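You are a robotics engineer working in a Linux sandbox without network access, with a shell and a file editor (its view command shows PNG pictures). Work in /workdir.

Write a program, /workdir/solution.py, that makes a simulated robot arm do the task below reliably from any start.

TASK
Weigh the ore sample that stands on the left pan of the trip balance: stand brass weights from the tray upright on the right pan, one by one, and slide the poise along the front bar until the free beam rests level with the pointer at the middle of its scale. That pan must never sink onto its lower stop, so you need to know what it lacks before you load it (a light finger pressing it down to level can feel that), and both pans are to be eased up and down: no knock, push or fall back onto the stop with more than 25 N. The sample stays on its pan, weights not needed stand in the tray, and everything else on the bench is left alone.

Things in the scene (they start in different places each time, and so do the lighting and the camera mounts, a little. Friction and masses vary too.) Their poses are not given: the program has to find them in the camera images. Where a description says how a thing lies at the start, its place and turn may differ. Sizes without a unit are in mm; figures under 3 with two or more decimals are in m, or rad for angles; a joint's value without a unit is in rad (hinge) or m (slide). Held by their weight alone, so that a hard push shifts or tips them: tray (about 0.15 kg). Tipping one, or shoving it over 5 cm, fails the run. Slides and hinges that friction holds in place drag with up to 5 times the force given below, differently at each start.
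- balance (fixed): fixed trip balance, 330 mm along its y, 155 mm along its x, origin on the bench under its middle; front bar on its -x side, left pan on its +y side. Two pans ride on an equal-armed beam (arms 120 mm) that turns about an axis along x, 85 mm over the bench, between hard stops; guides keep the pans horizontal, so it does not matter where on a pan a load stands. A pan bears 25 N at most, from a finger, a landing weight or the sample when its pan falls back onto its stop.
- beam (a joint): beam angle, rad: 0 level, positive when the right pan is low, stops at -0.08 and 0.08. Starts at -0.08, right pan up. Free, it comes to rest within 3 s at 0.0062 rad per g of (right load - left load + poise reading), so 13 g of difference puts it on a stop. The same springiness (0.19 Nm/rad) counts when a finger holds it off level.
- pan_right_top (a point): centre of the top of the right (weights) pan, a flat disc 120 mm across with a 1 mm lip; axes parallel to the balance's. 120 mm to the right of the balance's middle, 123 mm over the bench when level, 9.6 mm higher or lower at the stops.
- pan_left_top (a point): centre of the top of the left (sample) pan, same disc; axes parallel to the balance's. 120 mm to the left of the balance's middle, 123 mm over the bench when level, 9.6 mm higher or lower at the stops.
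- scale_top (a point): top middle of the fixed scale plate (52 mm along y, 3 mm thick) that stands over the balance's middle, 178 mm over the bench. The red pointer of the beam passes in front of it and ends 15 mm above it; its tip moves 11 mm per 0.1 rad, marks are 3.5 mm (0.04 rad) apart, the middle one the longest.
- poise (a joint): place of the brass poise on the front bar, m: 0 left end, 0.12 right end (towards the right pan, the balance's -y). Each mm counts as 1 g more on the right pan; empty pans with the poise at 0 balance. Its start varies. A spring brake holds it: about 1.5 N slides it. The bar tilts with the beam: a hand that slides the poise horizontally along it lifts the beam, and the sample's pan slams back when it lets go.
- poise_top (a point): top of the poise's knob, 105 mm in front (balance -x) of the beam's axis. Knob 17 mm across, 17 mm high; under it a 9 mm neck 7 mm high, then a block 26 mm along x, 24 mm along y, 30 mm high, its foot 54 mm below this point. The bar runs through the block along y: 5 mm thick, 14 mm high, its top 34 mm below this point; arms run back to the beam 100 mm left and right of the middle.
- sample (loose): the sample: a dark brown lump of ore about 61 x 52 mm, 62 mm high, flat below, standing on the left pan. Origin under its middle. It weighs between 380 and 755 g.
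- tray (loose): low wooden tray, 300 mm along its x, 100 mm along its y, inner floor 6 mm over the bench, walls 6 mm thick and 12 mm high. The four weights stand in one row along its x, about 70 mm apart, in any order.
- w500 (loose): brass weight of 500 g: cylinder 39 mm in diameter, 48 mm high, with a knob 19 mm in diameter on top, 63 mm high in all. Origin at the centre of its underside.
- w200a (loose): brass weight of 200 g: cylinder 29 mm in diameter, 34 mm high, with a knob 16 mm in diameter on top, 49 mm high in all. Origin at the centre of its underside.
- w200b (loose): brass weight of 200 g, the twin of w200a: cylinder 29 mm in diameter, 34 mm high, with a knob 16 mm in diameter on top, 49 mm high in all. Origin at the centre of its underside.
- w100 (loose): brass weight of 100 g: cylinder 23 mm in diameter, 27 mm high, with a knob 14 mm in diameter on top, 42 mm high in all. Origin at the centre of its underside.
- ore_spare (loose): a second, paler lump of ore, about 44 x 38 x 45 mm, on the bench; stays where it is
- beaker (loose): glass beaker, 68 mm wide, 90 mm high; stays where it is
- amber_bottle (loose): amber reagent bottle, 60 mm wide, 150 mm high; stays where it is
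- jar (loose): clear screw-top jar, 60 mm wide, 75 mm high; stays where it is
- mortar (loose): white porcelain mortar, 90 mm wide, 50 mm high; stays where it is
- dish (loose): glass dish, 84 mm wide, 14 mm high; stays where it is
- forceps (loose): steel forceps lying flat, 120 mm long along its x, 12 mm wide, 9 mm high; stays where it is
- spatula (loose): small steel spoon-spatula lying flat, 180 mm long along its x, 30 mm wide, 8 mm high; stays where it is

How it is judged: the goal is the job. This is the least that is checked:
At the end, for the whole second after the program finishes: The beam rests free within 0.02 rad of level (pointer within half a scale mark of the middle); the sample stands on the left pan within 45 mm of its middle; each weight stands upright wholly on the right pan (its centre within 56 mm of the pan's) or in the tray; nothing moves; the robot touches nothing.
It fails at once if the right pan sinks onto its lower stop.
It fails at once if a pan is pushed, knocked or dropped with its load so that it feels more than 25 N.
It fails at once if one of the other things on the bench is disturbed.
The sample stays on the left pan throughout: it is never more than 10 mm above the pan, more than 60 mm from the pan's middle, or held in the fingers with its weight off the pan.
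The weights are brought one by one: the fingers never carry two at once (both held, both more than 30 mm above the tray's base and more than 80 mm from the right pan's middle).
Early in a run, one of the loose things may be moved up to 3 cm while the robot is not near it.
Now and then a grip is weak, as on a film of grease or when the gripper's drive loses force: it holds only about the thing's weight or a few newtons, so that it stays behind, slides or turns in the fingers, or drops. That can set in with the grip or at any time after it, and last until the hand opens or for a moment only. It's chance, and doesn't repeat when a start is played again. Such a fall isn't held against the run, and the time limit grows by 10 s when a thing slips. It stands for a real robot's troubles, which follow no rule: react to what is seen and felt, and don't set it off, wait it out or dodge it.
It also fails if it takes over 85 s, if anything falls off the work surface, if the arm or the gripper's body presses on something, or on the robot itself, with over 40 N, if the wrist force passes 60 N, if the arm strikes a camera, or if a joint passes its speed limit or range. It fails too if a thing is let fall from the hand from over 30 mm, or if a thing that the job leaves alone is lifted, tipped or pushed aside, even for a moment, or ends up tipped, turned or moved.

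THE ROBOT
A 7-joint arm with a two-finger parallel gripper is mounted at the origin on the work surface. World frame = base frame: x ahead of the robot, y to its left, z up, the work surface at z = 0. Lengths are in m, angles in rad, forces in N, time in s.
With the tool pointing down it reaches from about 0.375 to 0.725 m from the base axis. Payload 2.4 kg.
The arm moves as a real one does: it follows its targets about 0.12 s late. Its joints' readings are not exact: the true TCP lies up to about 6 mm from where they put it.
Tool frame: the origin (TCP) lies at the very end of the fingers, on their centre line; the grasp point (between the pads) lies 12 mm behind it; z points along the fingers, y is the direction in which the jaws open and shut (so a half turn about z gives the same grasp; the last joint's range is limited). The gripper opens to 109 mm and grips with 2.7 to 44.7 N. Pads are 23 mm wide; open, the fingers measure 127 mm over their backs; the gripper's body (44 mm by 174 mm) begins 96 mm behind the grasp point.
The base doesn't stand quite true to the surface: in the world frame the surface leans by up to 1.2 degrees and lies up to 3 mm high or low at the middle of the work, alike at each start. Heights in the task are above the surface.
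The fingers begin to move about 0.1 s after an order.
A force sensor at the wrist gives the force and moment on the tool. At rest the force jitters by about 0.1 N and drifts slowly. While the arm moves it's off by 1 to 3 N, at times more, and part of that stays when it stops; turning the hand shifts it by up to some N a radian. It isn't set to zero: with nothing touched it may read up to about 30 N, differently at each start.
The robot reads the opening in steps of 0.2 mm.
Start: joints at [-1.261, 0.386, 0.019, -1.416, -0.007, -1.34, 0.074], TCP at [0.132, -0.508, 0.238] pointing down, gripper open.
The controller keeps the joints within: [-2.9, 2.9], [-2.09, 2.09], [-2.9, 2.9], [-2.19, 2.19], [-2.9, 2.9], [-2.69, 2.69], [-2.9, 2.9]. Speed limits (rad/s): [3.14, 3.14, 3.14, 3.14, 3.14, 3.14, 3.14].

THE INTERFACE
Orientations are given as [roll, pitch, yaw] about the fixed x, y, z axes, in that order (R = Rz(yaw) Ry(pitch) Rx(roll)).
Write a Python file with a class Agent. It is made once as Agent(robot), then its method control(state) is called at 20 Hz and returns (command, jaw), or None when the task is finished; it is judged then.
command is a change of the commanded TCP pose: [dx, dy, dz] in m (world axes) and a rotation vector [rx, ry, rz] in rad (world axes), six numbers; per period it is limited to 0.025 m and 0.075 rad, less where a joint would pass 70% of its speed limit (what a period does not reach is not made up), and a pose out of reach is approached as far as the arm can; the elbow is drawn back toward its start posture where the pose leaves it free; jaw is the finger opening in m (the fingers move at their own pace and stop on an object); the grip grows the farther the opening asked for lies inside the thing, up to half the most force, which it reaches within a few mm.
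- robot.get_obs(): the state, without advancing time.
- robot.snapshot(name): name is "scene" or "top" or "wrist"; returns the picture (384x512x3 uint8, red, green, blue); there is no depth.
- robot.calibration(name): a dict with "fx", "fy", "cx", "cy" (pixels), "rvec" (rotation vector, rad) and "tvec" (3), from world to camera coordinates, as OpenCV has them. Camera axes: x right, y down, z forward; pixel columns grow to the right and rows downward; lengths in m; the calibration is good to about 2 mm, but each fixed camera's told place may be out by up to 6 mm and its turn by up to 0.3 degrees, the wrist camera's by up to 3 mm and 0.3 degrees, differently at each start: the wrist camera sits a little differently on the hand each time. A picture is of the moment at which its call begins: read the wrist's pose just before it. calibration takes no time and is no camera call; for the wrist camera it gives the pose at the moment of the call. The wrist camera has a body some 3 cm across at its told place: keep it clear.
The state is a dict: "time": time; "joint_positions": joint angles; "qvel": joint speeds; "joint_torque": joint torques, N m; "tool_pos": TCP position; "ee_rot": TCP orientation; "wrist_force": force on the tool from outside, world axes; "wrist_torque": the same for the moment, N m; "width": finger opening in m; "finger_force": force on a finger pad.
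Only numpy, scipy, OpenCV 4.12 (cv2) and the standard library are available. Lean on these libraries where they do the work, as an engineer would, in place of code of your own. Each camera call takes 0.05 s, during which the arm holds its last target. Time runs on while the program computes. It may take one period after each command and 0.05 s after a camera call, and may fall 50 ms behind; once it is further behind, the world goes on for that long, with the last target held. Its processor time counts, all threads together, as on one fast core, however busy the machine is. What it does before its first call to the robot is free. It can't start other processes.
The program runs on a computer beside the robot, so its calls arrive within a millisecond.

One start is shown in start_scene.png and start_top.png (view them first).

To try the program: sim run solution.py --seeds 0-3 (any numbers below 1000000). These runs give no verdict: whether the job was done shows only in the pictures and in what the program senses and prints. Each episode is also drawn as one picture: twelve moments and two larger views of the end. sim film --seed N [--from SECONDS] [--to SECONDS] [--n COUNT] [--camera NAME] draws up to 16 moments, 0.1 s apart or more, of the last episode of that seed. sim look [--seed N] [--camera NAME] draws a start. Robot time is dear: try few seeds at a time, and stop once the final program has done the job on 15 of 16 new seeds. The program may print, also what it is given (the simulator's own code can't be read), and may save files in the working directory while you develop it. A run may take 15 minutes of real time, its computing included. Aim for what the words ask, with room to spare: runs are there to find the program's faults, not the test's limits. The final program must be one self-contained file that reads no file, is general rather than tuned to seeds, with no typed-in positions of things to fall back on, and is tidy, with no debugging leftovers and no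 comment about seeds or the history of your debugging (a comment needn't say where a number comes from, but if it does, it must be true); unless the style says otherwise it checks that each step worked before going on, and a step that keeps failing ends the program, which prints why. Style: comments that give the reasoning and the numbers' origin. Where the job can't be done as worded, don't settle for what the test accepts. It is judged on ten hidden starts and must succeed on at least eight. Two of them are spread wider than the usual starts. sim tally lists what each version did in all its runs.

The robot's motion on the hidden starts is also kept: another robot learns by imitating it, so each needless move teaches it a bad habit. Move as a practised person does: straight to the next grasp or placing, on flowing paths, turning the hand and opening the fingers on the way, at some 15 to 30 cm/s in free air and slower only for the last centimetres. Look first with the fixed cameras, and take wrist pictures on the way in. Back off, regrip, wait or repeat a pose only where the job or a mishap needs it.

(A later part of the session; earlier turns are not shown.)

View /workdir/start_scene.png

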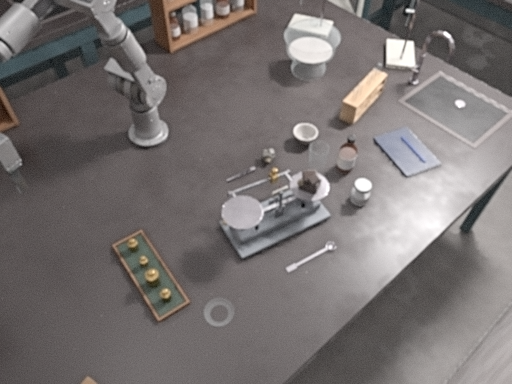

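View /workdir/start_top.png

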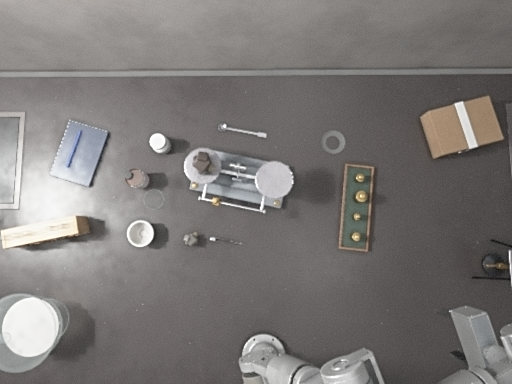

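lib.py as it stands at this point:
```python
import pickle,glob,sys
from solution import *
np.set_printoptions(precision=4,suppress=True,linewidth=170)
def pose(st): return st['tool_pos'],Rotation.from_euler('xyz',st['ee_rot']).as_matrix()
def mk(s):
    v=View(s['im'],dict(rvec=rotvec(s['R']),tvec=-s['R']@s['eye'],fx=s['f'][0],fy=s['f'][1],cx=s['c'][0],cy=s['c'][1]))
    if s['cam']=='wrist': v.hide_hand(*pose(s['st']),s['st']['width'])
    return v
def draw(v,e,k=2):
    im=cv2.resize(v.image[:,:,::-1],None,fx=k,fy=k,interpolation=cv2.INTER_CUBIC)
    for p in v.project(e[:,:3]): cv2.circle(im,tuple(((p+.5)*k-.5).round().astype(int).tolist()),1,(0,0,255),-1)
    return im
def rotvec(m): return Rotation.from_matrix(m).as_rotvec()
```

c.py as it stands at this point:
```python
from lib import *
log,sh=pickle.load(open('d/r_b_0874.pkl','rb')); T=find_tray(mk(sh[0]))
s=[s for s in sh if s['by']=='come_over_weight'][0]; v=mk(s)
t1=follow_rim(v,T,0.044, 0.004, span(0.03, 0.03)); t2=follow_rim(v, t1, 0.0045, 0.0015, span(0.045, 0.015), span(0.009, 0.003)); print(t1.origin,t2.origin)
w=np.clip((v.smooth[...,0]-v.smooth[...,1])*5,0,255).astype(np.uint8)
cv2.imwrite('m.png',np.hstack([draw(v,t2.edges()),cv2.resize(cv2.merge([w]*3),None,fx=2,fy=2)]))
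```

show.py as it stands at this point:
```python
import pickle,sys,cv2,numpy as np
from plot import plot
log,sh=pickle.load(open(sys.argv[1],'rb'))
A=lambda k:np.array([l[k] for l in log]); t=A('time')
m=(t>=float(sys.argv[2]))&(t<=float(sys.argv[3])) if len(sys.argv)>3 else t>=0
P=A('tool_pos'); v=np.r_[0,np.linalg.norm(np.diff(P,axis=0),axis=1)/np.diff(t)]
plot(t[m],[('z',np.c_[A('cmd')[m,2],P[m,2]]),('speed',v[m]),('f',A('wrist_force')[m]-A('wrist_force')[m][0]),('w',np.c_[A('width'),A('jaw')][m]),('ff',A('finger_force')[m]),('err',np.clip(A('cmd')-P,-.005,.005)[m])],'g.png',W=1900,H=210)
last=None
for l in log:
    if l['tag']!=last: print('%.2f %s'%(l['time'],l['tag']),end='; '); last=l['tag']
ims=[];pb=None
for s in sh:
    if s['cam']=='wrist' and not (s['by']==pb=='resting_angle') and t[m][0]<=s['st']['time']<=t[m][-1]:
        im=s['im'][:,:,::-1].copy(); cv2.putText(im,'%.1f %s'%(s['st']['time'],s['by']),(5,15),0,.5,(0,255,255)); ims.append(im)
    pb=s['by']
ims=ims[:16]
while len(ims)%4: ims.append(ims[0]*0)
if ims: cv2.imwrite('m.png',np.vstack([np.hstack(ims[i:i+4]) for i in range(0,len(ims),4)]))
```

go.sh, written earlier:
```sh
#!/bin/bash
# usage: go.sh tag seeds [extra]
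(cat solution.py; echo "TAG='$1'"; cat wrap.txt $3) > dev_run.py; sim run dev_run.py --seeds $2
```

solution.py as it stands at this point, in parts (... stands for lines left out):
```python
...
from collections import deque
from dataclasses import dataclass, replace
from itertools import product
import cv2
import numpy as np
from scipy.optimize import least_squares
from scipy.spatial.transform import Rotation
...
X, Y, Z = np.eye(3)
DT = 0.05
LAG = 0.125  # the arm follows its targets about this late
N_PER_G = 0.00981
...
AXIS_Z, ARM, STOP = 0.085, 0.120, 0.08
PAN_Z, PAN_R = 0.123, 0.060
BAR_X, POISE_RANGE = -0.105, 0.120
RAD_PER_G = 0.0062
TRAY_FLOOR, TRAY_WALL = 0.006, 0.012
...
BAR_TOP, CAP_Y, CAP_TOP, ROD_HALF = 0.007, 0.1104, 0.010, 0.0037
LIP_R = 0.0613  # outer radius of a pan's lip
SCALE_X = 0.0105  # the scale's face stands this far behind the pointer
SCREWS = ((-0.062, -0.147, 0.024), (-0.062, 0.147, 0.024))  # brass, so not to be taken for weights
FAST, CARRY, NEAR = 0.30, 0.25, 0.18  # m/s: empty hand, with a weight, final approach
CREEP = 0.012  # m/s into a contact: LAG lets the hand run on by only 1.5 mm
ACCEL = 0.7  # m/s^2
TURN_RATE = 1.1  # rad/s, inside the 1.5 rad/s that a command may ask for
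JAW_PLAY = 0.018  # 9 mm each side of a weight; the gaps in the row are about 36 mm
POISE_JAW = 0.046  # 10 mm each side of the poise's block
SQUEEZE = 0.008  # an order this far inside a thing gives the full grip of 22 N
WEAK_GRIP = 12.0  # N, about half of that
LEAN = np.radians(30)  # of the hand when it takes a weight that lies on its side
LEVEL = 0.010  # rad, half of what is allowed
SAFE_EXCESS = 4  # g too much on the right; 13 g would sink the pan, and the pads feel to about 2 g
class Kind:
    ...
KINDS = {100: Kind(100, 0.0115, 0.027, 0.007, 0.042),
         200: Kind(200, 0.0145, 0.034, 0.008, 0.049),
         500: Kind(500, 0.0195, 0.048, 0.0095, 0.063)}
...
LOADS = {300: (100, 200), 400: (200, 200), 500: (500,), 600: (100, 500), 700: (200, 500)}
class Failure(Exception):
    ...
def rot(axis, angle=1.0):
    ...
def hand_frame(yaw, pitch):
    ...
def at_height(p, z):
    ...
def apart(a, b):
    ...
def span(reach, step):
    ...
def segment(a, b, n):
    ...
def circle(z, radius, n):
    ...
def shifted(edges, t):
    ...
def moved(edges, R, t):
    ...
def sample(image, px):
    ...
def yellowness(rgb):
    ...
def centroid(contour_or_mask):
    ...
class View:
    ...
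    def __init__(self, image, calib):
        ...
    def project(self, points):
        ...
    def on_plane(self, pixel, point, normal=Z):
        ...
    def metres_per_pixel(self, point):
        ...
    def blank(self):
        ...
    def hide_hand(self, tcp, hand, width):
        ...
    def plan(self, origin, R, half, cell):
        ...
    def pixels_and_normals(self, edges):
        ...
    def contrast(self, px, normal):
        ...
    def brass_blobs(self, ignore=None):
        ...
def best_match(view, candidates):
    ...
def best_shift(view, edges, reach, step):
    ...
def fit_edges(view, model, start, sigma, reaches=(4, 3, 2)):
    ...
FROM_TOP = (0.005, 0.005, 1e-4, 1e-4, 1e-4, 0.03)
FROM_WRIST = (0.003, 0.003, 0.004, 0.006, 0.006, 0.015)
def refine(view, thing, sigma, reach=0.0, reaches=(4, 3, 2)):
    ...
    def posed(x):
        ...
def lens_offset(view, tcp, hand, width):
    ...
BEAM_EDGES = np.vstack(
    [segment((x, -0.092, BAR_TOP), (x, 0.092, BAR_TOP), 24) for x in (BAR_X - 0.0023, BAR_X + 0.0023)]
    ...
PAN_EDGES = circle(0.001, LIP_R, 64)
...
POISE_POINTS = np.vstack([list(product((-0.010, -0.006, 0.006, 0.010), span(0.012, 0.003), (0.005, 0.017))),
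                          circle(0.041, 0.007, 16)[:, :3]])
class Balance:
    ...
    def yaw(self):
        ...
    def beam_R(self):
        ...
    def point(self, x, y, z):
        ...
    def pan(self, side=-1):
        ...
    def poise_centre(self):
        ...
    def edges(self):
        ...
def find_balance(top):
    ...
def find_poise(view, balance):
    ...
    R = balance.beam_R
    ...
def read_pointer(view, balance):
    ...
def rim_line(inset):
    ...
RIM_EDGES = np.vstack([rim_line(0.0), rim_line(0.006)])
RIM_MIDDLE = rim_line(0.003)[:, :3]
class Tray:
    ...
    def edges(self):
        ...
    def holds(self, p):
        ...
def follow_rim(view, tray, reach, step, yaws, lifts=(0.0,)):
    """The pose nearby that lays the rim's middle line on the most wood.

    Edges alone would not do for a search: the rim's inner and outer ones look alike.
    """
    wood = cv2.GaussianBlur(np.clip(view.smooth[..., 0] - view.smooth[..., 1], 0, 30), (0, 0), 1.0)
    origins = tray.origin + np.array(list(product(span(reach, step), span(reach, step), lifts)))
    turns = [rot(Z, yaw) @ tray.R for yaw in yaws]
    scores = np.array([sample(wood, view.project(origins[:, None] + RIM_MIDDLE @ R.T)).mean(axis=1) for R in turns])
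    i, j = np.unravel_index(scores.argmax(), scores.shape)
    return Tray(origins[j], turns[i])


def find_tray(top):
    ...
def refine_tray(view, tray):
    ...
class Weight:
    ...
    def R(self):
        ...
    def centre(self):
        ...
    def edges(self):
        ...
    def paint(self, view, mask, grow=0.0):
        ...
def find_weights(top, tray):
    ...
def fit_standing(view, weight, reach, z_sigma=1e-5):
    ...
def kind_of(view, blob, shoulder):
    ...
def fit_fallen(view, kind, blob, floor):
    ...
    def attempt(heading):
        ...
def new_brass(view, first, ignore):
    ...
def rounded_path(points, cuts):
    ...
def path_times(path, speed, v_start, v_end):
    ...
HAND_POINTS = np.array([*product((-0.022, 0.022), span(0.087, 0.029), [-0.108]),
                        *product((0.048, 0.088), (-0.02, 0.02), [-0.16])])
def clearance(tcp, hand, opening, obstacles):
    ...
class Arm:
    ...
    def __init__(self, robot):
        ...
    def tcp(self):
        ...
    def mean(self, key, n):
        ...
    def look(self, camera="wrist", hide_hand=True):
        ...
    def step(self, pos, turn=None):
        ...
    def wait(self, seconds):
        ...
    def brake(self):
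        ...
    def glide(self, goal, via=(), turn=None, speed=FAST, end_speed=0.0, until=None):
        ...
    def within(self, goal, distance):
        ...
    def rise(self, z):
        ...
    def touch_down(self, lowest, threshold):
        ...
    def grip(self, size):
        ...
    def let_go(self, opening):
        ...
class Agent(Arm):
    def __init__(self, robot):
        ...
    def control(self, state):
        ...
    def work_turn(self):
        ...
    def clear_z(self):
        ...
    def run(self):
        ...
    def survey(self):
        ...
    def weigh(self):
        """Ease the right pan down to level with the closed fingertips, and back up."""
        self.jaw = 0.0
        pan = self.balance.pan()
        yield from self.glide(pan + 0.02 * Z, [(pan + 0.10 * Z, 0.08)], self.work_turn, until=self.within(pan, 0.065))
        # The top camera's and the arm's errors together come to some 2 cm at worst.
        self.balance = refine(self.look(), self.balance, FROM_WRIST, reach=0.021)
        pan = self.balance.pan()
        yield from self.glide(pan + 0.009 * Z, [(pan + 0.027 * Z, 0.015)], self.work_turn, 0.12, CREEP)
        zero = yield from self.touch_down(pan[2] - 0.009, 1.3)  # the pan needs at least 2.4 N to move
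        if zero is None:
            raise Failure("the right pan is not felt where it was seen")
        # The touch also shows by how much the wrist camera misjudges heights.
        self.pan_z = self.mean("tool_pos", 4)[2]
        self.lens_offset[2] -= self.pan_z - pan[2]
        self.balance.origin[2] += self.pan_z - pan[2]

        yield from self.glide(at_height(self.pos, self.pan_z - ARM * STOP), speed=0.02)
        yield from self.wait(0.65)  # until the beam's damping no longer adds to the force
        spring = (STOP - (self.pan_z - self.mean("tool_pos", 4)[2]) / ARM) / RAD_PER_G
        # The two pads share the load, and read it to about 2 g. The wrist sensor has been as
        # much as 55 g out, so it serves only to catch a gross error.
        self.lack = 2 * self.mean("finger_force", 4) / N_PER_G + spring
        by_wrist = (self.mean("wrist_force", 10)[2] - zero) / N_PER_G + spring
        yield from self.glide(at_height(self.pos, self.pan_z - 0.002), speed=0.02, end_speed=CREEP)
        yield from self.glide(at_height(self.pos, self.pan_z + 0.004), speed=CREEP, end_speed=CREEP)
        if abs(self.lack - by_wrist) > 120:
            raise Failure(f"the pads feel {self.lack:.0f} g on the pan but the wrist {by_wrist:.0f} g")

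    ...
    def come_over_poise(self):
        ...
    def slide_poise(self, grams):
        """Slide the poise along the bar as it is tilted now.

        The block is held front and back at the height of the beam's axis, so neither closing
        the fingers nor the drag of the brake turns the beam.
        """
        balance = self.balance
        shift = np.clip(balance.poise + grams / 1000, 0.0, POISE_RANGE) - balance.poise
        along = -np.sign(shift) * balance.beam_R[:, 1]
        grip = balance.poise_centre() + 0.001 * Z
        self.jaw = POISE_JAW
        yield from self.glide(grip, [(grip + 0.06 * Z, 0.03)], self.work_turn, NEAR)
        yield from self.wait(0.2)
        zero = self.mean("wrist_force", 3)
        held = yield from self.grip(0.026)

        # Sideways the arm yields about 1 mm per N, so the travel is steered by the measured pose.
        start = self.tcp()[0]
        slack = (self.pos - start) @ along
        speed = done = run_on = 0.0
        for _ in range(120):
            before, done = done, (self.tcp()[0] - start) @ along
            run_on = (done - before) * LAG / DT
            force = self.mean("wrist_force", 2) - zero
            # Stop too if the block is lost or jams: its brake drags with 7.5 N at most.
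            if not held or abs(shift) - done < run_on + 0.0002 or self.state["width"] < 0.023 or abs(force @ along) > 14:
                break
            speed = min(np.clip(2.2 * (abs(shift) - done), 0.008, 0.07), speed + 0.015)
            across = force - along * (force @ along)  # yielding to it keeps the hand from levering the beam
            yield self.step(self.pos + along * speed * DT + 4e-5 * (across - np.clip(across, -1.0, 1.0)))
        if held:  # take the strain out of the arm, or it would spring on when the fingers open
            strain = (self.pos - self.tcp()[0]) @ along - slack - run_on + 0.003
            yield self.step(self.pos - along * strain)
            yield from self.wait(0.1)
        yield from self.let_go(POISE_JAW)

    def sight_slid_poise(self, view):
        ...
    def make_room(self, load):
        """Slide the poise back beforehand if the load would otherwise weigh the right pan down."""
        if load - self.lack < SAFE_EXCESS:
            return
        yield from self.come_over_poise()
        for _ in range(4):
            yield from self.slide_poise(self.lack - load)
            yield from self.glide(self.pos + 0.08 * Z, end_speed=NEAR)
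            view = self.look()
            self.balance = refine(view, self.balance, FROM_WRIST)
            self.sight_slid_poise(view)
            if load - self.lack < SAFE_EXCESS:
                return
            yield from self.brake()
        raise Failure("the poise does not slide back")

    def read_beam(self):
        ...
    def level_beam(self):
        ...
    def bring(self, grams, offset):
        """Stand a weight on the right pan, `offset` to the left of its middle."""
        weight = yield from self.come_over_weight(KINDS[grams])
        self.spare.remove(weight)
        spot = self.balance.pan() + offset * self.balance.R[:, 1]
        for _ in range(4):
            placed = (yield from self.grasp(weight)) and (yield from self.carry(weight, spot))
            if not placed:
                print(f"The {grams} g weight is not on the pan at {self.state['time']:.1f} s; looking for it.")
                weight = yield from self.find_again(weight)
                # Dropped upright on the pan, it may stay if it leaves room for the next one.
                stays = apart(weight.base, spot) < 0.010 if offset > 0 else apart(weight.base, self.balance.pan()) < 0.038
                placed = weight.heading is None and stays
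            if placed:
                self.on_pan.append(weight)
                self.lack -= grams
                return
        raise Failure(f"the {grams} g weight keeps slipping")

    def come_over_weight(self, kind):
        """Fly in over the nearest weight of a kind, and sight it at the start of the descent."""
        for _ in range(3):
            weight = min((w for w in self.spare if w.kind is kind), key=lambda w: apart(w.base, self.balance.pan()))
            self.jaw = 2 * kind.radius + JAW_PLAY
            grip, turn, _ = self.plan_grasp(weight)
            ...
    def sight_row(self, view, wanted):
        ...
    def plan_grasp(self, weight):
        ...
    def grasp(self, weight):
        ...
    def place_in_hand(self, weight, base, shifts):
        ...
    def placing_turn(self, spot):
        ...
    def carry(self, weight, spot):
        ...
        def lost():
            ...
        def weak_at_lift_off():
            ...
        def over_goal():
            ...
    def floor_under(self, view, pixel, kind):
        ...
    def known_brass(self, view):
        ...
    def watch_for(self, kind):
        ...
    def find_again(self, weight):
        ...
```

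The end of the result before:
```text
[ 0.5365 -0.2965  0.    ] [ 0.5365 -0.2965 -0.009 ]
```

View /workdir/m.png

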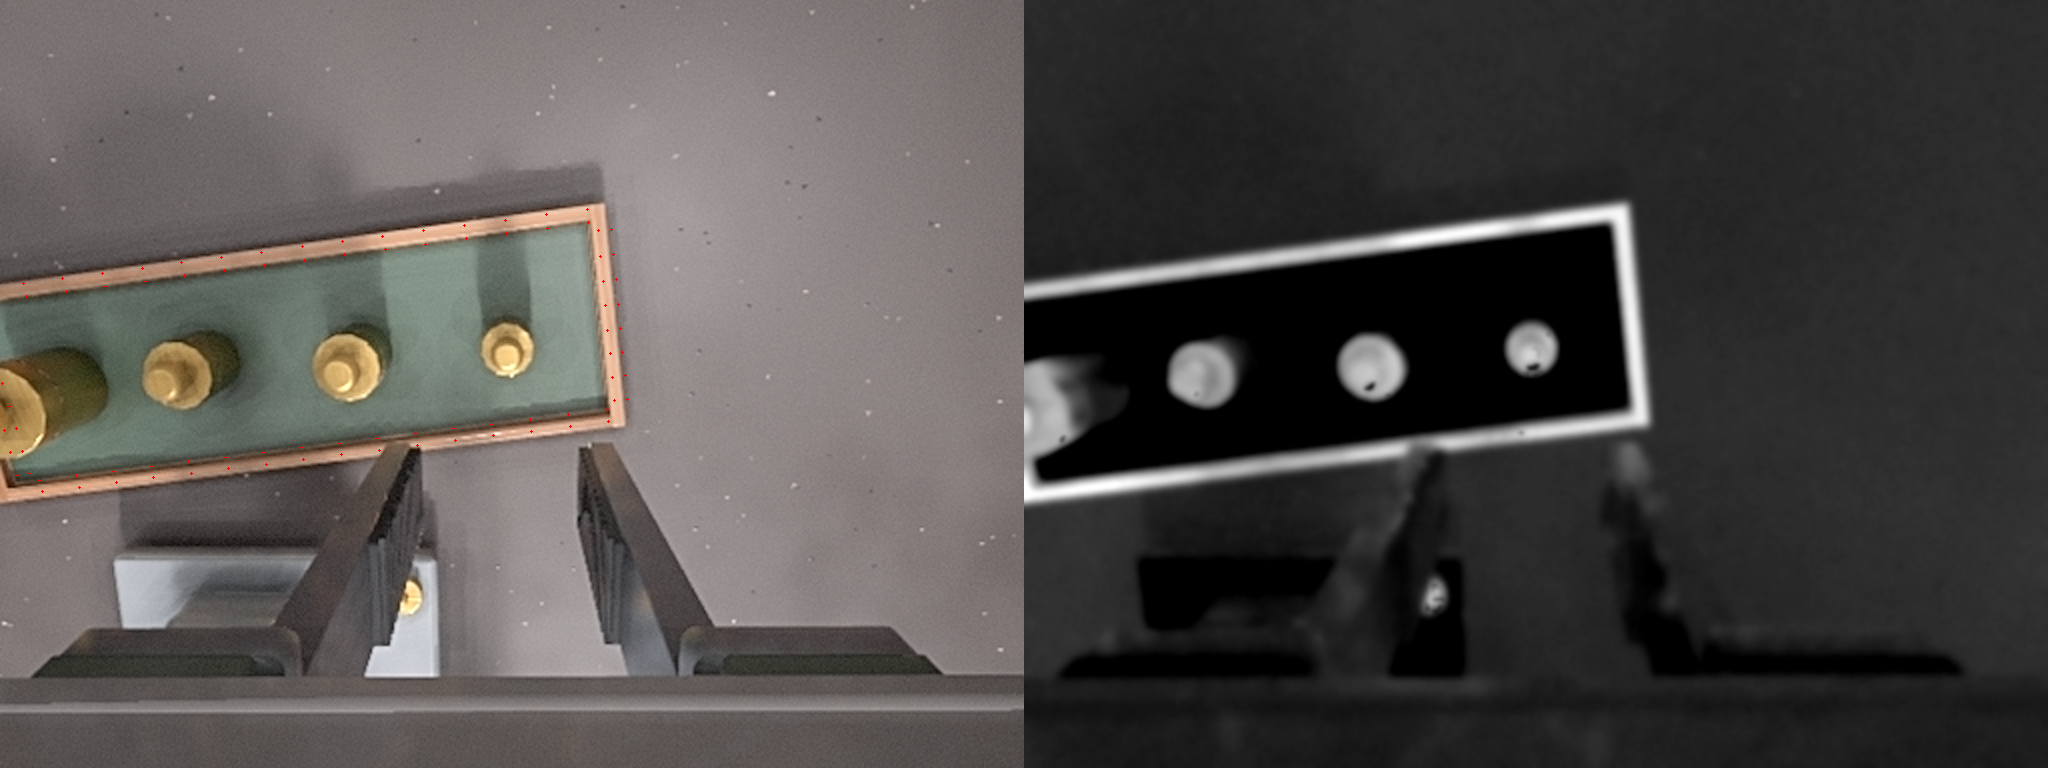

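```bash
cd /workdir; python3 - <<'E'
s=open('solution.py').read()
s=s.replace("view.smooth[..., 1], 0, 30), (0, 0), 1.0)\n","""view.smooth[..., 1], 0, 50), (0, 0), 1.0)
    # Only points well in view count, or poses that bring more of them into the picture would win.
    px = view.project(tray.origin + RIM_MIDDLE @ tray.R.T)
    middle = RIM_MIDDLE[np.all((px > 20) & (px < np.array(wood.shape[::-1]) - 20), axis=1)]
""").replace("origins[:, None] + RIM_MIDDLE @ R.T","origins[:, None] + middle @ R.T")
open('solution.py','w').write(s)
E
cat > c.py <<'E'
from lib import *
rng=np.random.default_rng(0)
for f in sorted(glob.glob('d/r_[ab]_*.pkl')):
  log,sh=pickle.load(open(f,'rb')); T=find_tray(mk(sh[0]))
  for s in sh:
    if s['by'] in('come_over_weight','bring') and s['st']['finger_force']==0:
        v=mk(s); r=[]
        for i in range(12):
            t=refine_tray(v,Tray(T.origin+rng.uniform(-1,1,3)*[.025,.025,.003],rot(Z,rng.uniform(-.03,.03))@T.R)); r.append(round(float(t.origin[2]*1e3),1))
        print(f,r)
E
python3 c.py
cat > dbg.txt <<'E'

_A2=Agent
class Agent(_A2):
    def slide_poise(s,g):
        print('  slide %.1f from %.1f t=%.1f'%(g,s.balance.poise*1e3,s.state['time'])); yield from super().slide_poise(g)
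    def sight_slid_poise(s,v):
        super().sight_slid_poise(v); print('  poise %.1f lack %.1f angle %.4f'%(s.balance.poise*1e3,s.lack,s.balance.angle))
    def touch_down(s,lo,th):
        r=yield from super().touch_down(lo,th); print('  touch %.1f above lowest'%((s.tcp()[0][2]-lo)*1e3), r is not None); return r
    def place_in_hand(s,w,b,sh):
        r=super().place_in_hand(w,b,sh); print('  inhand',(r*1e3).round(1)); return r
    def watch_for(s,k):
        r=yield from super().watch_for(k); print('  watch',r and (r.base.round(4),r.heading),round(s.state['time'],1)); return r
E
time ./go.sh c 7-14 dbg.txt
```

```text
d/r_a_0113.pkl [1.7, 1.6, 1.9, 1.6, 1.8, 1.8, 1.8, 1.8, 1.9, 1.8, 1.8, 1.8]
d/r_a_0386.pkl [1.9, 1.9, 1.9, 1.9, 1.9, 1.9, 1.9, 1.9, 1.9, 1.9, 1.9, 2.0]
d/r_a_0386.pkl [0.5, 0.5, 0.5, 0.5, 0.5, 0.5, 0.5, 0.5, 0.6, 0.7, 0.5, 0.5]
d/r_b_0028.pkl [6.0, 6.0, 6.0, 6.0, 5.9, 6.0, 6.0, 6.0, 6.0, 6.0, 6.0, 6.0]
d/r_b_0028.pkl [5.4, 5.3, 5.3, 5.3, 5.3, 5.4, 5.3, 5.3, 5.3, 5.3, 5.3, 5.4]
d/r_b_0113.pkl [5.4, 5.3, 5.4, 5.5, 5.3, 5.4, 5.3, 5.5, 5.4, 5.4, 5.4, 5.4]
d/r_b_0175.pkl [2.2, 2.1, 2.2, 2.2, 2.3, 2.2, 2.0, 2.1, 2.2, 2.1, 2.3, 2.1]
d/r_b_0175.pkl [2.0, 2.0, 2.0, 2.0, 2.0, 2.0, 2.0, 2.0, 2.2, 2.1, 2.0, 2.0]
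d/r_b_0352.pkl [4.6, 4.6, 4.6, 4.3, 4.4, 4.5, 4.4, 4.6, 4.4, 4.6, 4.4, 4.6]
d/r_b_0395.pkl [1.5, 1.5, 1.9, 1.5, 1.7, 1.7, 1.7, 1.7, 1.7, 1.5, 1.9, 1.5]
d/r_b_0874.pkl [4.9, 4.9, 4.9, 4.8, 4.9, 4.9, 4.8, 4.9, 5.1, 5.0, 5.0, 5.0]
seed 7: ran (24.95 s)
  peaks (forces smoothed over 0.04 s; joint_speed as a share of its limit): {'wrist_N': 6.77, 'joint_speed': 0.28}
  printed:
      touch 11.5 above lowest True
    The sample feels like 567 g; loading 500 g.
      slide -31.6 from 100.5 t=7.7
      poise 70.0 lack 498.9 angle -0.0800
      inhand [-0.5  0.   3. ]
      inhand [0. 0. 0.]
      touch 10.0 above lowest True
      poise 68.9 lack 0.0 angle 0.0114
      slide -1.8 from 68.9 t=19.3
      poise 67.8 lack -0.7 angle 0.0023
    The beam rests at +0.002 rad with 500 g and the poise at 67.8 g.
    d/r_c_0208.pkl lens [-1.1 -0.1 -1.2]
seed 8: ran (27.91 s, 0.06 s of it while the program computed)
  peaks (forces smoothed over 0.04 s; joint_speed as a share of its limit): {'wrist_N': 5.45, 'joint_speed': 0.27}
  printed:
      touch 12.5 above lowest True
    The sample feels like 464 g; loading 400 g.
      inhand [-1.5  0.   3. ]
      inhand [0.  0.  0.5]
      touch 10.5 above lowest True
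      inhand [-1.  0.  2.]
      inhand [0. 0. 0.]
      touch 10.1 above lowest True
      slide 19.7 from 46.7 t=21.8
      poise 63.6 lack 2.8 angle -0.0020
    The beam rests at -0.001 rad with 400 g and the poise at 63.6 g.
    d/r_c_0013.pkl lens [-0.9  0.2 -2. ]
seed 9: ran (27.83 s, 0.08 s of it while the program computed)
  peaks (forces smoothed over 0.04 s; joint_speed as a share of its limit): {'wrist_N': 8.07, 'joint_speed': 0.25}
  printed:
      touch 12.1 above lowest True
    The sample feels like 513 g; loading 500 g.
      slide -96.1 from 111.1 t=7.6
      poise 16.6 lack 498.3 angle -0.0800
      inhand [-2.  0.  2.]
      inhand [0. 0. 0.]
      touch 9.8 above lowest True
      poise 16.6 lack -1.6 angle -0.0167
      slide 2.8 from 16.6 t=21.7
      poise 18.9 lack 0.5 angle -0.0048
    The beam rests at -0.005 rad with 500 g and the poise at 18.9 g.
    d/r_c_0391.pkl lens [-1.8 -2.  -1.6]
seed 10: ran (33.25 s)
  peaks (forces smoothed over 0.04 s; joint_speed as a share of its limit): {'wrist_N': 7.37, 'joint_speed': 0.29}
  printed:
      touch 11.7 above lowest True
    The sample feels like 439 g; loading 400 g.
      slide -63.3 from 102.9 t=7.5
      poise 40.3 lack 399.3 angle -0.0800
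      inhand [-1.5  0.   4. ]
      inhand [0.  0.  2.5]
      touch 10.0 above lowest True
      inhand [-1.5  0.   3. ]
      inhand [0. 0. 1.]
      touch 9.2 above lowest True
      poise 39.9 lack -0.3 angle 0.0110
      slide -1.6 from 39.9 t=27.6
      poise 39.0 lack -0.8 angle 0.0046
    The beam rests at +0.004 rad with 400 g and the poise at 39.0 g.
    d/r_c_0248.pkl lens [ 1.3  1.4 -3.3]
seed 11: ran (23.8 s)
  peaks (forces smoothed over 0.04 s; joint_speed as a share of its limit): {'wrist_N': 7.35, 'joint_speed': 0.3}
  printed:
      touch 12.7 above lowest True
    The sample feels like 557 g; loading 500 g.
      inhand [-2.5  0.   3. ]
      inhand [0. 0. 0.]
      touch 10.8 above lowest True
      slide 39.6 from 17.4 t=13.8
      poise 54.0 lack 3.0 angle -0.0142
      slide 2.4 from 54.0 t=18.4
      poise 55.8 lack 0.6 angle -0.0023
    The beam rests at -0.003 rad with 500 g and the poise at 55.8 g.
    d/r_c_0584.pkl lens [ 0.7 -1.9 -4.2]
seed 12: ran (26.4 s)
  peaks (forces smoothed over 0.04 s; joint_speed as a share of its limit): {'wrist_N': 6.88, 'joint_speed': 0.31}
  printed:
      touch 12.0 above lowest True
    The sample feels like 679 g; loading 600 g.
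      inhand [-0.5  0.   3. ]
      inhand [-0.  -0.  -0.5]
      touch 10.1 above lowest True
      inhand [0.5 0.  0. ]
      inhand [0. 0. 0.]
      touch 9.8 above lowest True
      slide 64.3 from 15.5 t=19.1
      poise 78.0 lack 1.8 angle -0.0035
    The beam rests at -0.003 rad with 600 g and the poise at 78.0 g.
    d/r_c_0298.pkl lens [-1.4 -0.4  0.1]
seed 13: ran (21.75 s, 0.05 s of it while the program computed)
  peaks (forces smoothed over 0.04 s; joint_speed as a share of its limit): {'wrist_N': 8.1, 'joint_speed': 0.29}
  printed:
      touch 12.1 above lowest True
    The sample feels like 588 g; loading 500 g.
      inhand [-1.  0.  3.]
      inhand [-0.  -0.  -0.5]
      touch 10.8 above lowest True
      slide 86.5 from 1.7 t=14.4
      poise 86.6 lack 1.6 angle -0.0009
    The beam rests at -0.002 rad with 500 g and the poise at 86.6 g.
    d/r_c_0182.pkl lens [-1.7 -2.3 -0.9]
seed 14: ran (28.75 s, 0.05 s of it while the program computed)
  peaks (forces smoothed over 0.04 s; joint_speed as a share of its limit): {'wrist_N': 9.85, 'joint_speed': 0.32}
  printed:
      touch 12.1 above lowest True
    The sample feels like 728 g; loading 700 g.
      slide -57.8 from 86.8 t=7.5
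      poise 30.7 lack 698.3 angle -0.0800
      inhand [-1.5  0.   4. ]
      inhand [-0.  -0.  -0.5]
      touch 10.9 above lowest True
      inhand [-1.5  0.   3. ]
      inhand [0.  0.  0.5]
      touch 10.6 above lowest True
      poise 30.8 lack -1.7 angle 0.0077
    The beam rests at +0.007 rad with 700 g and the poise at 30.8 g.
    d/r_c_0482.pkl lens [ 0.8 -1.2 -1.6]
seed 7 drawn, picture: /workdir/pics/film_19_7.png
seed 8 drawn, picture: /workdir/pics/film_19_8.png
seed 9 drawn, picture: /workdir/pics/film_19_9.png
seed 10 drawn, picture: /workdir/pics/film_19_10.png
seed 11 drawn, picture: /workdir/pics/film_19_11.png
seed 12 drawn, picture: /workdir/pics/film_19_12.png
seed 13 drawn, picture: /workdir/pics/film_19_13.png
seed 14 drawn, picture: /workdir/pics/film_19_14.png
8 run

real	3m23.960s
user	0m0.047s
sys	0m0.028s
```

```bash
cd /workdir; cat > mom.py <<'E'
from lib import *
for f in sorted(glob.glob(sys.argv[1])):
  log,sh=pickle.load(open(f,'rb')); b=Balance(**[s for s in sh if s['bal']][-1]['bal'])
  I=[i for i,l in enumerate(log) if l['tag'].startswith('make_room/slide_poise') and l['finger_force']>15]
  if not I: continue
  F0=np.mean([l['wrist_force'] for l in log[I[0]-8:I[0]-1]],0); T0=np.mean([l['wrist_torque'] for l in log[I[0]-8:I[0]-1]],0)
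  F=np.array([log[i]['wrist_force']-F0 for i in I])@b.R; T=np.array([log[i]['wrist_torque']-T0 for i in I])@b.R; P=(np.array([log[i]['tool_pos'] for i in I])-b.point(0,0,AXIS_Z))@b.R
  # lever of the sensor from the pan press
  J=[i for i,l in enumerate(log) if l['tag'].startswith('weigh') and l['finger_force']>1]
  f=np.array([log[i]['wrist_force'] for i in J]); t=np.array([log[i]['wrist_torque'] for i in J]); f-=f.mean(0); t-=t.mean(0)
  lev=-(t[:,1]@t[:,1]+t[:,0]@t[:,0])/(t[:,1]@f[:,0]-t[:,0]@f[:,1])
  for L in (.2,.22):
    M=-(T+np.cross(P+[0,0,L],F))[:,0]
    print('lever %.3f'%lev,L,'M on beam (+ lifts sample): max %.2f min %.2f end %.2f'%(M.max(),M.min(),M[-2:].mean()),'Fmax',np.abs(F).max(0),'Fend',F[-1])
E
python3 mom.py 'd/r_c_*'; python3 show.py d/r_c_0482.pkl
```

View /workdir/g.png

View /workdir/pics/film_19_14.png

```text
lever 0.222 0.2 M on beam (+ lifts sample): max 0.12 min -0.22 end 0.07 Fmax [1.597  5.8218 6.0144] Fend [ 0.1861 -0.9829  6.0144]
lever 0.222 0.22 M on beam (+ lifts sample): max 0.12 min -0.33 end 0.05 Fmax [1.597  5.8218 6.0144] Fend [ 0.1861 -0.9829  6.0144]
lever 0.221 0.2 M on beam (+ lifts sample): max 0.13 min -0.38 end -0.05 Fmax [1.0035 6.2538 5.6897] Fend [-0.4381 -1.1524  1.6217]
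lever 0.221 0.22 M on beam (+ lifts sample): max 0.11 min -0.51 end -0.07 Fmax [1.0035 6.2538 5.6897] Fend [-0.4381 -1.1524  1.6217]
lever 0.207 0.2 M on beam (+ lifts sample): max 0.24 min -0.49 end -0.42 Fmax [2.101  7.827  8.6875] Fend [ 0.0415 -0.811   8.6875]
lever 0.207 0.22 M on beam (+ lifts sample): max 0.25 min -0.52 end -0.44 Fmax [2.101  7.827  8.6875] Fend [ 0.0415 -0.811   8.6875]
lever 0.206 0.2 M on beam (+ lifts sample): max 0.19 min -0.32 end 0.09 Fmax [2.1446 5.5749 8.6731] Fend [ 2.1446 -1.8547 -5.4012]
lever 0.206 0.22 M on beam (+ lifts sample): max 0.15 min -0.43 end 0.05 Fmax [2.1446 5.5749 8.6731] Fend [ 2.1446 -1.8547 -5.4012]
0.00 weigh/glide; 3.30 weigh/touch_down/touch_down; 4.00 weigh/touch_down/touch_down/wait; 4.15 weigh/glide; 4.70 weigh/wait; 5.35 weigh/glide; 6.35 make_room/come_over_poise/glide; 7.55 make_room/slide_poise/slide_poise/glide; 8.25 make_room/slide_poise/slide_poise/wait; 8.45 make_room/slide_poise/slide_poise/grip/wait; 8.65 make_room/slide_poise/slide_poise/grip; 8.80 make_room/slide_poise/slide_poise; 10.45 make_room/slide_poise/slide_poise/wait; 10.55 make_room/slide_poise/slide_poise/let_go; 10.80 make_room/glide; 11.35 bring/come_over_weight/glide; 12.90 bring/grasp/glide; 13.75 bring/grasp/wait; 13.85 bring/grasp/grip/wait; 14.05 bring/grasp/grip; 14.20 bring/carry/glide; 16.60 bring/carry/touch_down/touch_down; 17.25 bring/carry/touch_down/touch_down/wait; 17.40 bring/carry/let_go; 17.65 bring/carry/glide; 17.95 bring/come_over_weight/glide; 19.85 bring/grasp/glide; 20.75 bring/grasp/wait; 20.85 bring/grasp/grip/wait; 21.05 bring/grasp/grip; 21.20 bring/carry/glide; 24.05 bring/carry/touch_down/touch_down; 24.75 bring/carry/touch_down/touch_down/wait; 24.90 bring/carry/let_go; 25.15 bring/carry/glide; 25.45 level_beam/read_beam/glide; 26.65 level_beam/read_beam/wait; 27.40 ;
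```

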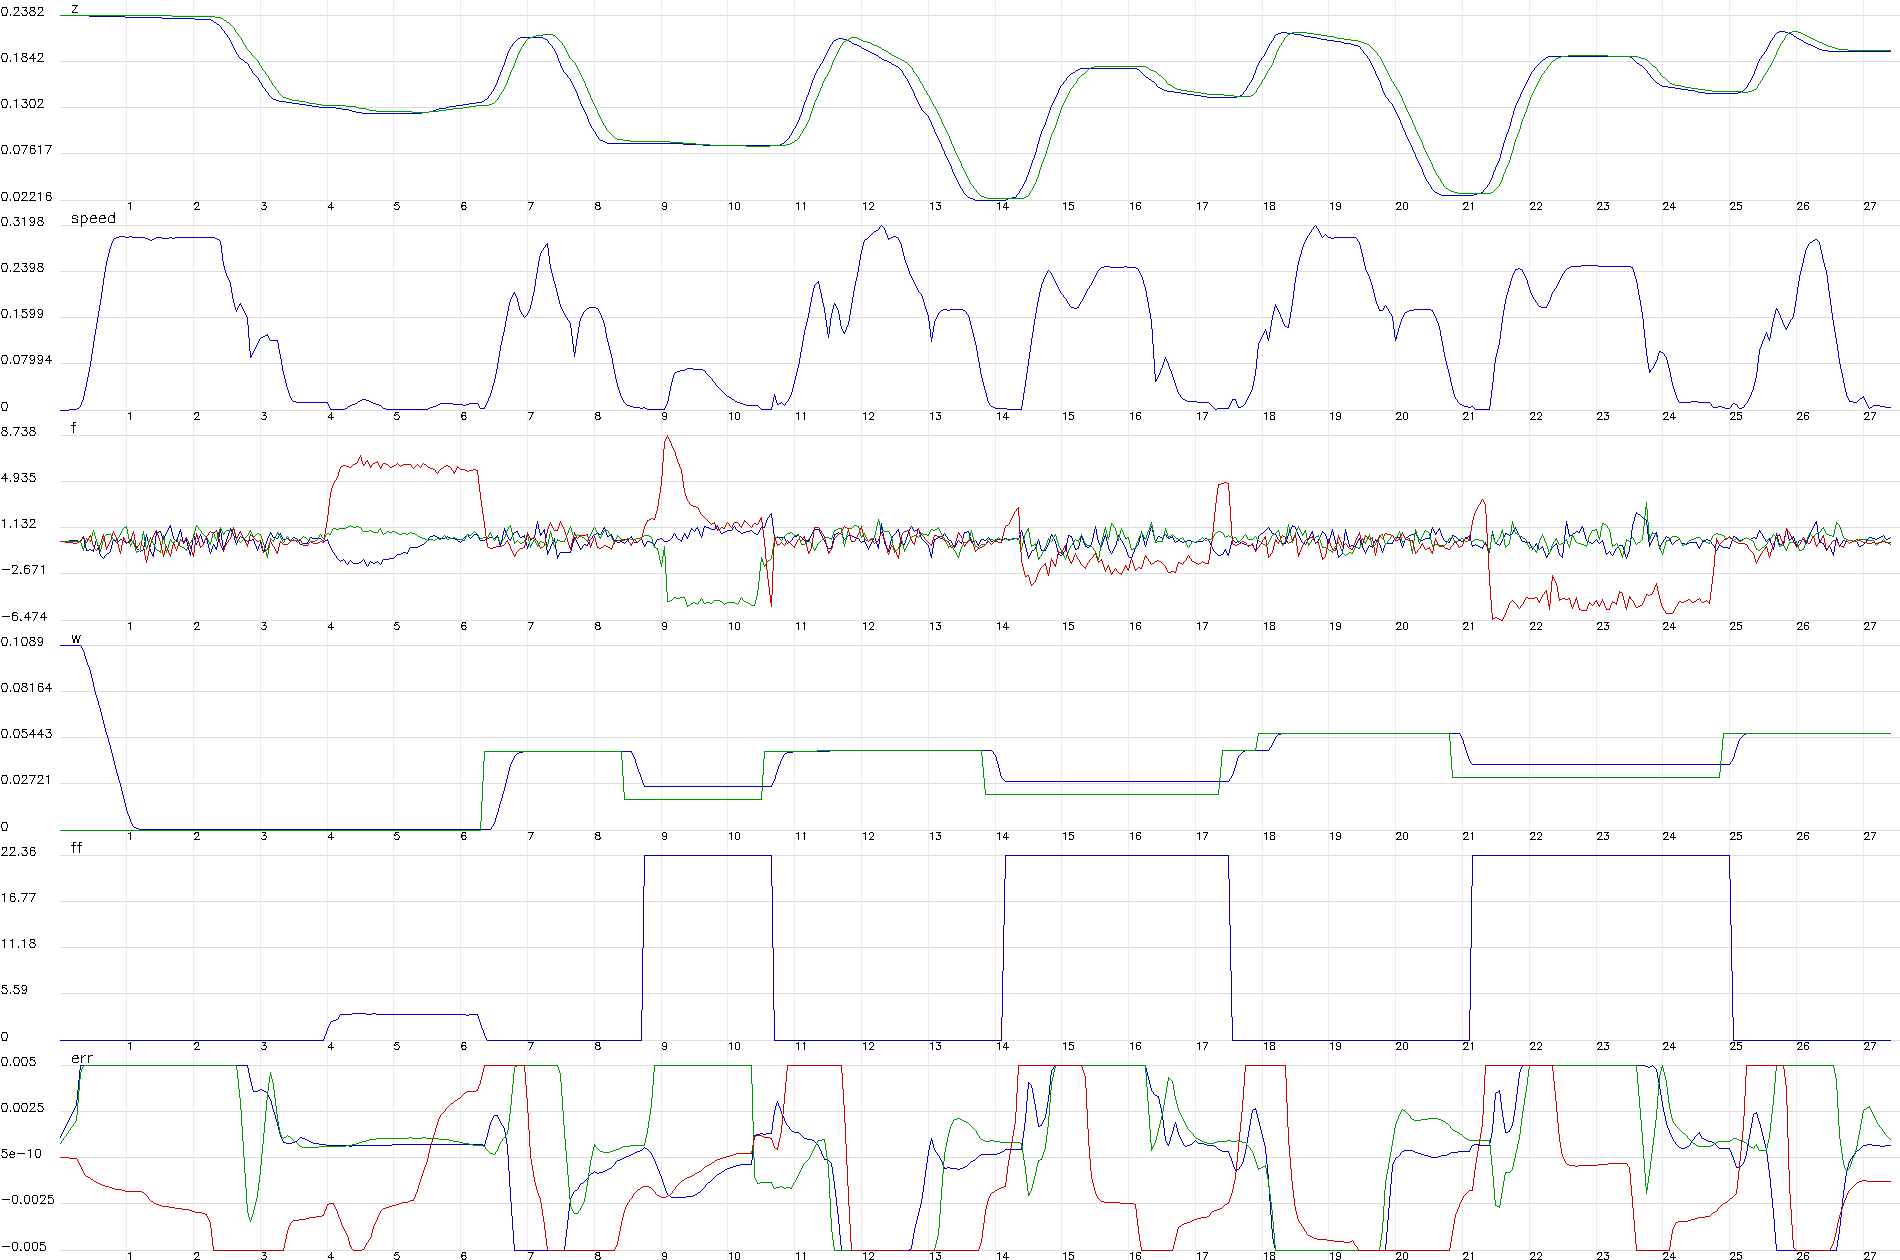

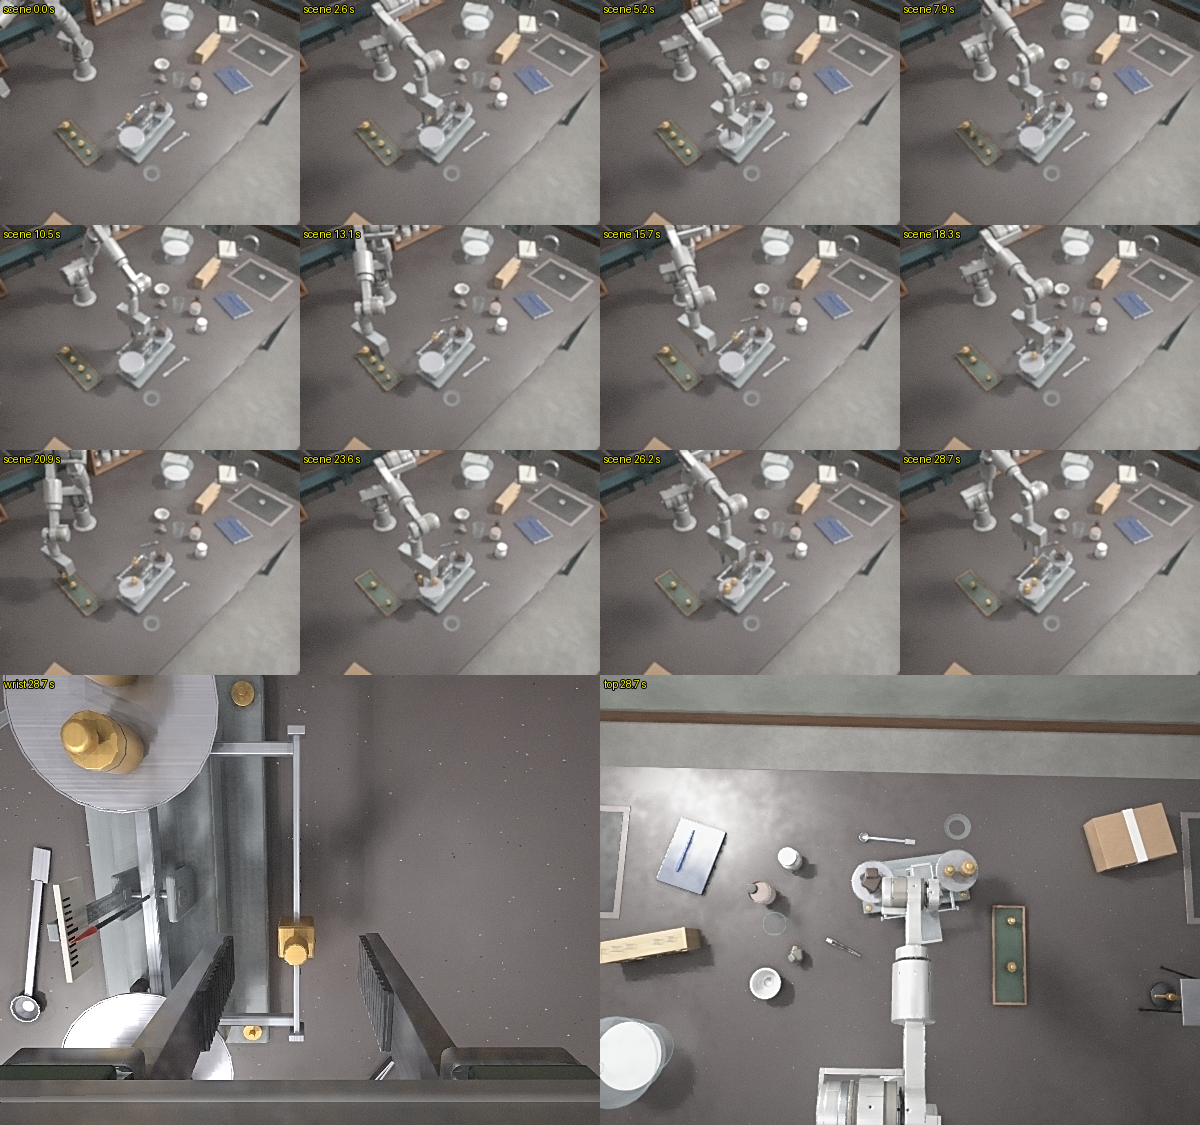

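```bash
cd /workdir; python3 - <<'E'
s=open('solution.py').read()
a=s.index("        # Sideways the arm yields"); b=s.index("    def sight_slid_poise")
s=s[:a]+'''        # Sideways the arm yields about 1 mm per N, so the order runs well ahead of the hand. Travel
        # is therefore judged by the measured pose, and so is the height along the sloping bar.
        start, origin = self.tcp()[0], self.pos
        goal = abs(shift) + 0.001  # the poise is seen to stay about 1 mm behind the hand
        ordered = speed = done = expected = 0.0
        give = np.zeros(3)

        def order(travel):
            return self.step(origin + at_height(along * travel, along[2] * expected) + give)

        for _ in range(120):
            before, done = done, (self.tcp()[0] - start) @ along
            expected = done + (done - before) * LAG / DT
            force = self.mean("wrist_force", 2) - zero
            # Stop too if the block is lost or jams: its brake drags with 7.5 N at most.
            if not held or expected > goal or self.state["width"] < 0.023 or abs(force @ along) > 14:
                break
            speed = min(np.clip(2.2 * (goal - done), 0.008, 0.07), speed + 0.015)
            ordered += speed * DT
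            across = force - along * (force @ along)  # yielding to it keeps the hand from levering the beam
            give += 4e-5 * (across - np.clip(across, -1.0, 1.0))
            yield order(ordered)
        if held:  # take the strain out of the arm, or it would spring on when the fingers open
            yield order(expected - 0.003)
            yield from self.wait(0.1)
        yield from self.let_go(POISE_JAW)

'''+s[b:]
s=s.replace('''        yield from self.glide(at_height(self.pos, self.pan_z + 0.004), speed=CREEP, end_speed=CREEP)
''','''        yield from self.glide(at_height(self.pos, self.pan_z + 0.012), speed=CREEP, end_speed=CREEP,
                              until=lambda: self.state["finger_force"] < 0.5)  # the stop has taken over
''')
s=s.replace("yield from self.slide_poise(self.lack - load)","yield from self.slide_poise(self.lack - load - 1)")
open('solution.py','w').write(s)
E
cat dbg.txt > drop.txt; cat >> drop.txt <<'E'

_A3=Agent
class Agent(_A3):
    dropped=None
    def control(s,st):
        r=super().control(st)
        if r is None: return r
        if s.dropped is None and 'carry/glide' in s.where() and st['finger_force']>15:
            if not hasattr(s,'t0'):
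                s.t0=st['time']; s.delay=DELAYS[int(abs(s.log[0]['wrist_force'][1])*1000)%len(DELAYS)]
            if st['time']-s.t0>s.delay: s.dropped=st['time']; print('  DROP',s.delay,st['tool_pos'].round(3))
        if s.dropped and st['time']-s.dropped<.12: return r[0],st['width']+.003
        return r
DELAYS=[.45,.7,1.0,1.3]
E
time ./go.sh d 8-13 drop.txt; python3 mom.py 'd/r_d_*'
```

```text
seed 8: ran (47.3 s)
  peaks (forces smoothed over 0.04 s; joint_speed as a share of its limit): {'wrist_N': 7.35, 'joint_speed': 0.76}
  printed:
      touch 12.5 above lowest True
    The sample feels like 464 g; loading 400 g.
      inhand [-2.  0.  4.]
      DROP 0.45 [ 0.472 -0.375  0.062]
    The 200 g weight is not on the pan at 9.9 s; looking for it.
      watch (array([ 0.4838, -0.3743,  0.0267]), np.float64(0.0)) 10.3
      touch 2.1 above lowest False
      touch 6.0 above lowest True
    The 200 g weight is not on the pan at 21.9 s; looking for it.
      watch (array([ 0.6426, -0.0982,  0.1318]), None) 22.9
      watch (array([ 0.6438, -0.0941,  0.1318]), None) 28.0
      inhand [-1.5  0.   4. ]
      inhand [0. 0. 3.]
      touch 10.4 above lowest True
      slide 19.8 from 46.6 t=36.6
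      poise 66.6 lack -0.2 angle 0.0201
      slide -3.2 from 66.6 t=41.8
      poise 63.0 lack 0.4 angle -0.0029
    The beam rests at -0.003 rad with 400 g and the poise at 63.0 g.
    d/r_d_0013.pkl lens [-0.9  0.2 -1.9]
seed 9: ran (40.55 s)
  peaks (forces smoothed over 0.04 s; joint_speed as a share of its limit): {'wrist_N': 11.49, 'joint_speed': 0.37}
  printed:
      touch 12.1 above lowest True
    The sample feels like 513 g; loading 500 g.
      slide -96.9 from 111.2 t=7.3
      poise 14.6 lack 500.6 angle -0.0800
      inhand [-2.  0.  2.]
      DROP 1.0 [ 0.427 -0.349  0.174]
    The 500 g weight is not on the pan at 16.8 s; looking for it.
      watch (array([ 0.4647, -0.2247,  0.0232]), np.float64(1.9024088846738192)) 17.6
      watch (array([ 0.4636, -0.2266,  0.0232]), np.float64(1.8500490071139892)) 18.7
      touch 1.8 above lowest False
      touch 10.9 above lowest True
    The 500 g weight is not on the pan at 27.9 s; looking for it.
      watch None 28.7
      watch (array([ 0.5669, -0.0215,  0.1223]), None) 31.2
      watch (array([ 0.5645, -0.0195,  0.1223]), None) 32.6
      poise 14.7 lack 0.6 angle -0.0290
      slide 4.7 from 14.7 t=34.5
      poise 19.7 lack -0.3 angle 0.0013
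    The beam rests at +0.001 rad with 500 g and the poise at 19.7 g.
    d/r_d_0391.pkl lens [-1.8 -2.  -1.6]
seed 10: stopped at 28.58 s: the force at the wrist passed 60 N (28.58 s)
  peaks (forces smoothed over 0.04 s; joint_speed as a share of its limit): {'wrist_N': 60.36, 'joint_speed': 0.75}
  printed:
      touch 11.7 above lowest True
    The sample feels like 439 g; loading 400 g.
      slide -64.3 from 103.2 t=7.3
      poise 38.5 lack 401.4 angle -0.0800
      inhand [-1.  0.  4.]
      DROP 0.7 [ 0.628 -0.327  0.116]
    The 200 g weight is not on the pan at 15.4 s; looking for it.
      watch (array([ 0.6937, -0.3292,  0.0157]), np.float64(0.296705972839036)) 16.1
      watch (array([ 0.6938, -0.3293,  0.0157]), np.float64(0.296705972839036)) 17.4
      touch -0.7 above lowest True
    The 200 g weight is not on the pan at 21.5 s; looking for it.
      watch (array([ 0.694 , -0.3291,  0.0157]), np.float64(0.296705972839036)) 25.1
seed 11: ran (12.95 s)
  peaks (forces smoothed over 0.04 s; joint_speed as a share of its limit): {'wrist_N': 6.52, 'joint_speed': 0.3}
  printed:
      touch 12.7 above lowest True
    The sample feels like 557 g; loading 500 g.
      inhand [-2.5  0.   2. ]
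      DROP 0.45 [ 0.478 -0.389  0.065]
    The 500 g weight is not on the pan at 9.8 s; looking for it.
      watch (array([ 0.5032, -0.4011,  0.0316]), np.float64(5.986479334340551)) 10.4
      watch (array([ 0.5033, -0.3992,  0.0316]), np.float64(5.934119456780721)) 11.6
    Stopped at 11.6 s: there is no room for the hand at the 500 g weight.
    d/r_d_0584.pkl lens [ 0.7 -1.9 -4.2]
seed 12: stopped at 25.99 s: the force at the wrist passed 60 N (25.99 s)
  peaks (forces smoothed over 0.04 s; joint_speed as a share of its limit): {'wrist_N': 65.99, 'joint_speed': 0.76}
  printed:
      touch 12.0 above lowest True
    The sample feels like 679 g; loading 600 g.
      inhand [-0.5  0.   3. ]
      DROP 0.45 [ 0.571 -0.228  0.045]
    The 100 g weight is not on the pan at 9.4 s; looking for it.
      watch (array([ 0.5841, -0.2335,  0.0201]), np.float64(6.09119908946021)) 10.1
      touch -3.8 above lowest False
      touch -10.7 above lowest True
    The 100 g weight is not on the pan at 20.4 s; looking for it.
      watch (array([ 0.5271, -0.0551,  0.1327]), None) 21.4
seed 13: ran (54.45 s)
  peaks (forces smoothed over 0.04 s; joint_speed as a share of its limit): {'wrist_N': 9.89, 'joint_speed': 0.72}
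  printed:
      touch 12.1 above lowest True
    The sample feels like 588 g; loading 500 g.
      inhand [-0.5  0.   2. ]
      DROP 1.0 [ 0.387 -0.31   0.174]
    The 500 g weight is not on the pan at 10.7 s; looking for it.
      watch (array([ 0.3237, -0.0983,  0.0228]), np.float64(5.480333851262195)) 11.5
      watch (array([ 0.3243, -0.0989,  0.0228]), np.float64(5.427973973702365)) 13.1
      touch 2.1 above lowest False
      touch 9.3 above lowest True
    The 500 g weight is not on the pan at 24.3 s; looking for it.
      watch (array([ 0.6065, -0.1082,  0.1321]), None) 25.3
      slide 86.5 from 1.9 t=28.9
      poise 2.9 lack 85.6 angle -0.0771
      slide 85.6 from 2.9 t=32.4
      poise 3.1 lack 85.4 angle -0.0783
      slide 85.4 from 3.1 t=36.1
      poise 3.0 lack 85.4 angle -0.0777
      slide 85.4 from 3.0 t=39.9
      poise 3.1 lack 85.4 angle -0.0782
      slide 85.4 from 3.1 t=43.6
      poise 3.2 lack 85.3 angle -0.0782
      slide 85.3 from 3.2 t=47.4
      poise 3.1 lack 85.3 angle -0.0785
      slide 85.3 from 3.1 t=51.1
    Stopped at 53.1 s: the beam does not come level.
    d/r_d_0182.pkl lens [-1.7 -2.3 -0.9]
seed 8 drawn, picture: /workdir/pics/film_25_8.png
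seed 9 drawn, picture: /workdir/pics/film_25_9.png
seed 10 drawn, picture: /workdir/pics/film_25_10.png
seed 11 drawn, picture: /workdir/pics/film_25_11.png
seed 12 drawn, picture: /workdir/pics/film_25_12.png
seed 13 drawn, picture: /workdir/pics/film_25_13.png
6 run
lever 0.230 0.2 M on beam (+ lifts sample): max 0.17 min -0.67 end -0.59 Fmax [ 3.8474  8.1329 12.2567] Fend [-1.1622 -0.1619 12.1621]
lever 0.230 0.22 M on beam (+ lifts sample): max 0.16 min -0.69 end -0.60 Fmax [ 3.8474  8.1329 12.2567] Fend [-1.1622 -0.1619 12.1621]

real	5m41.798s
user	0m0.114s
sys	0m0.045s
```

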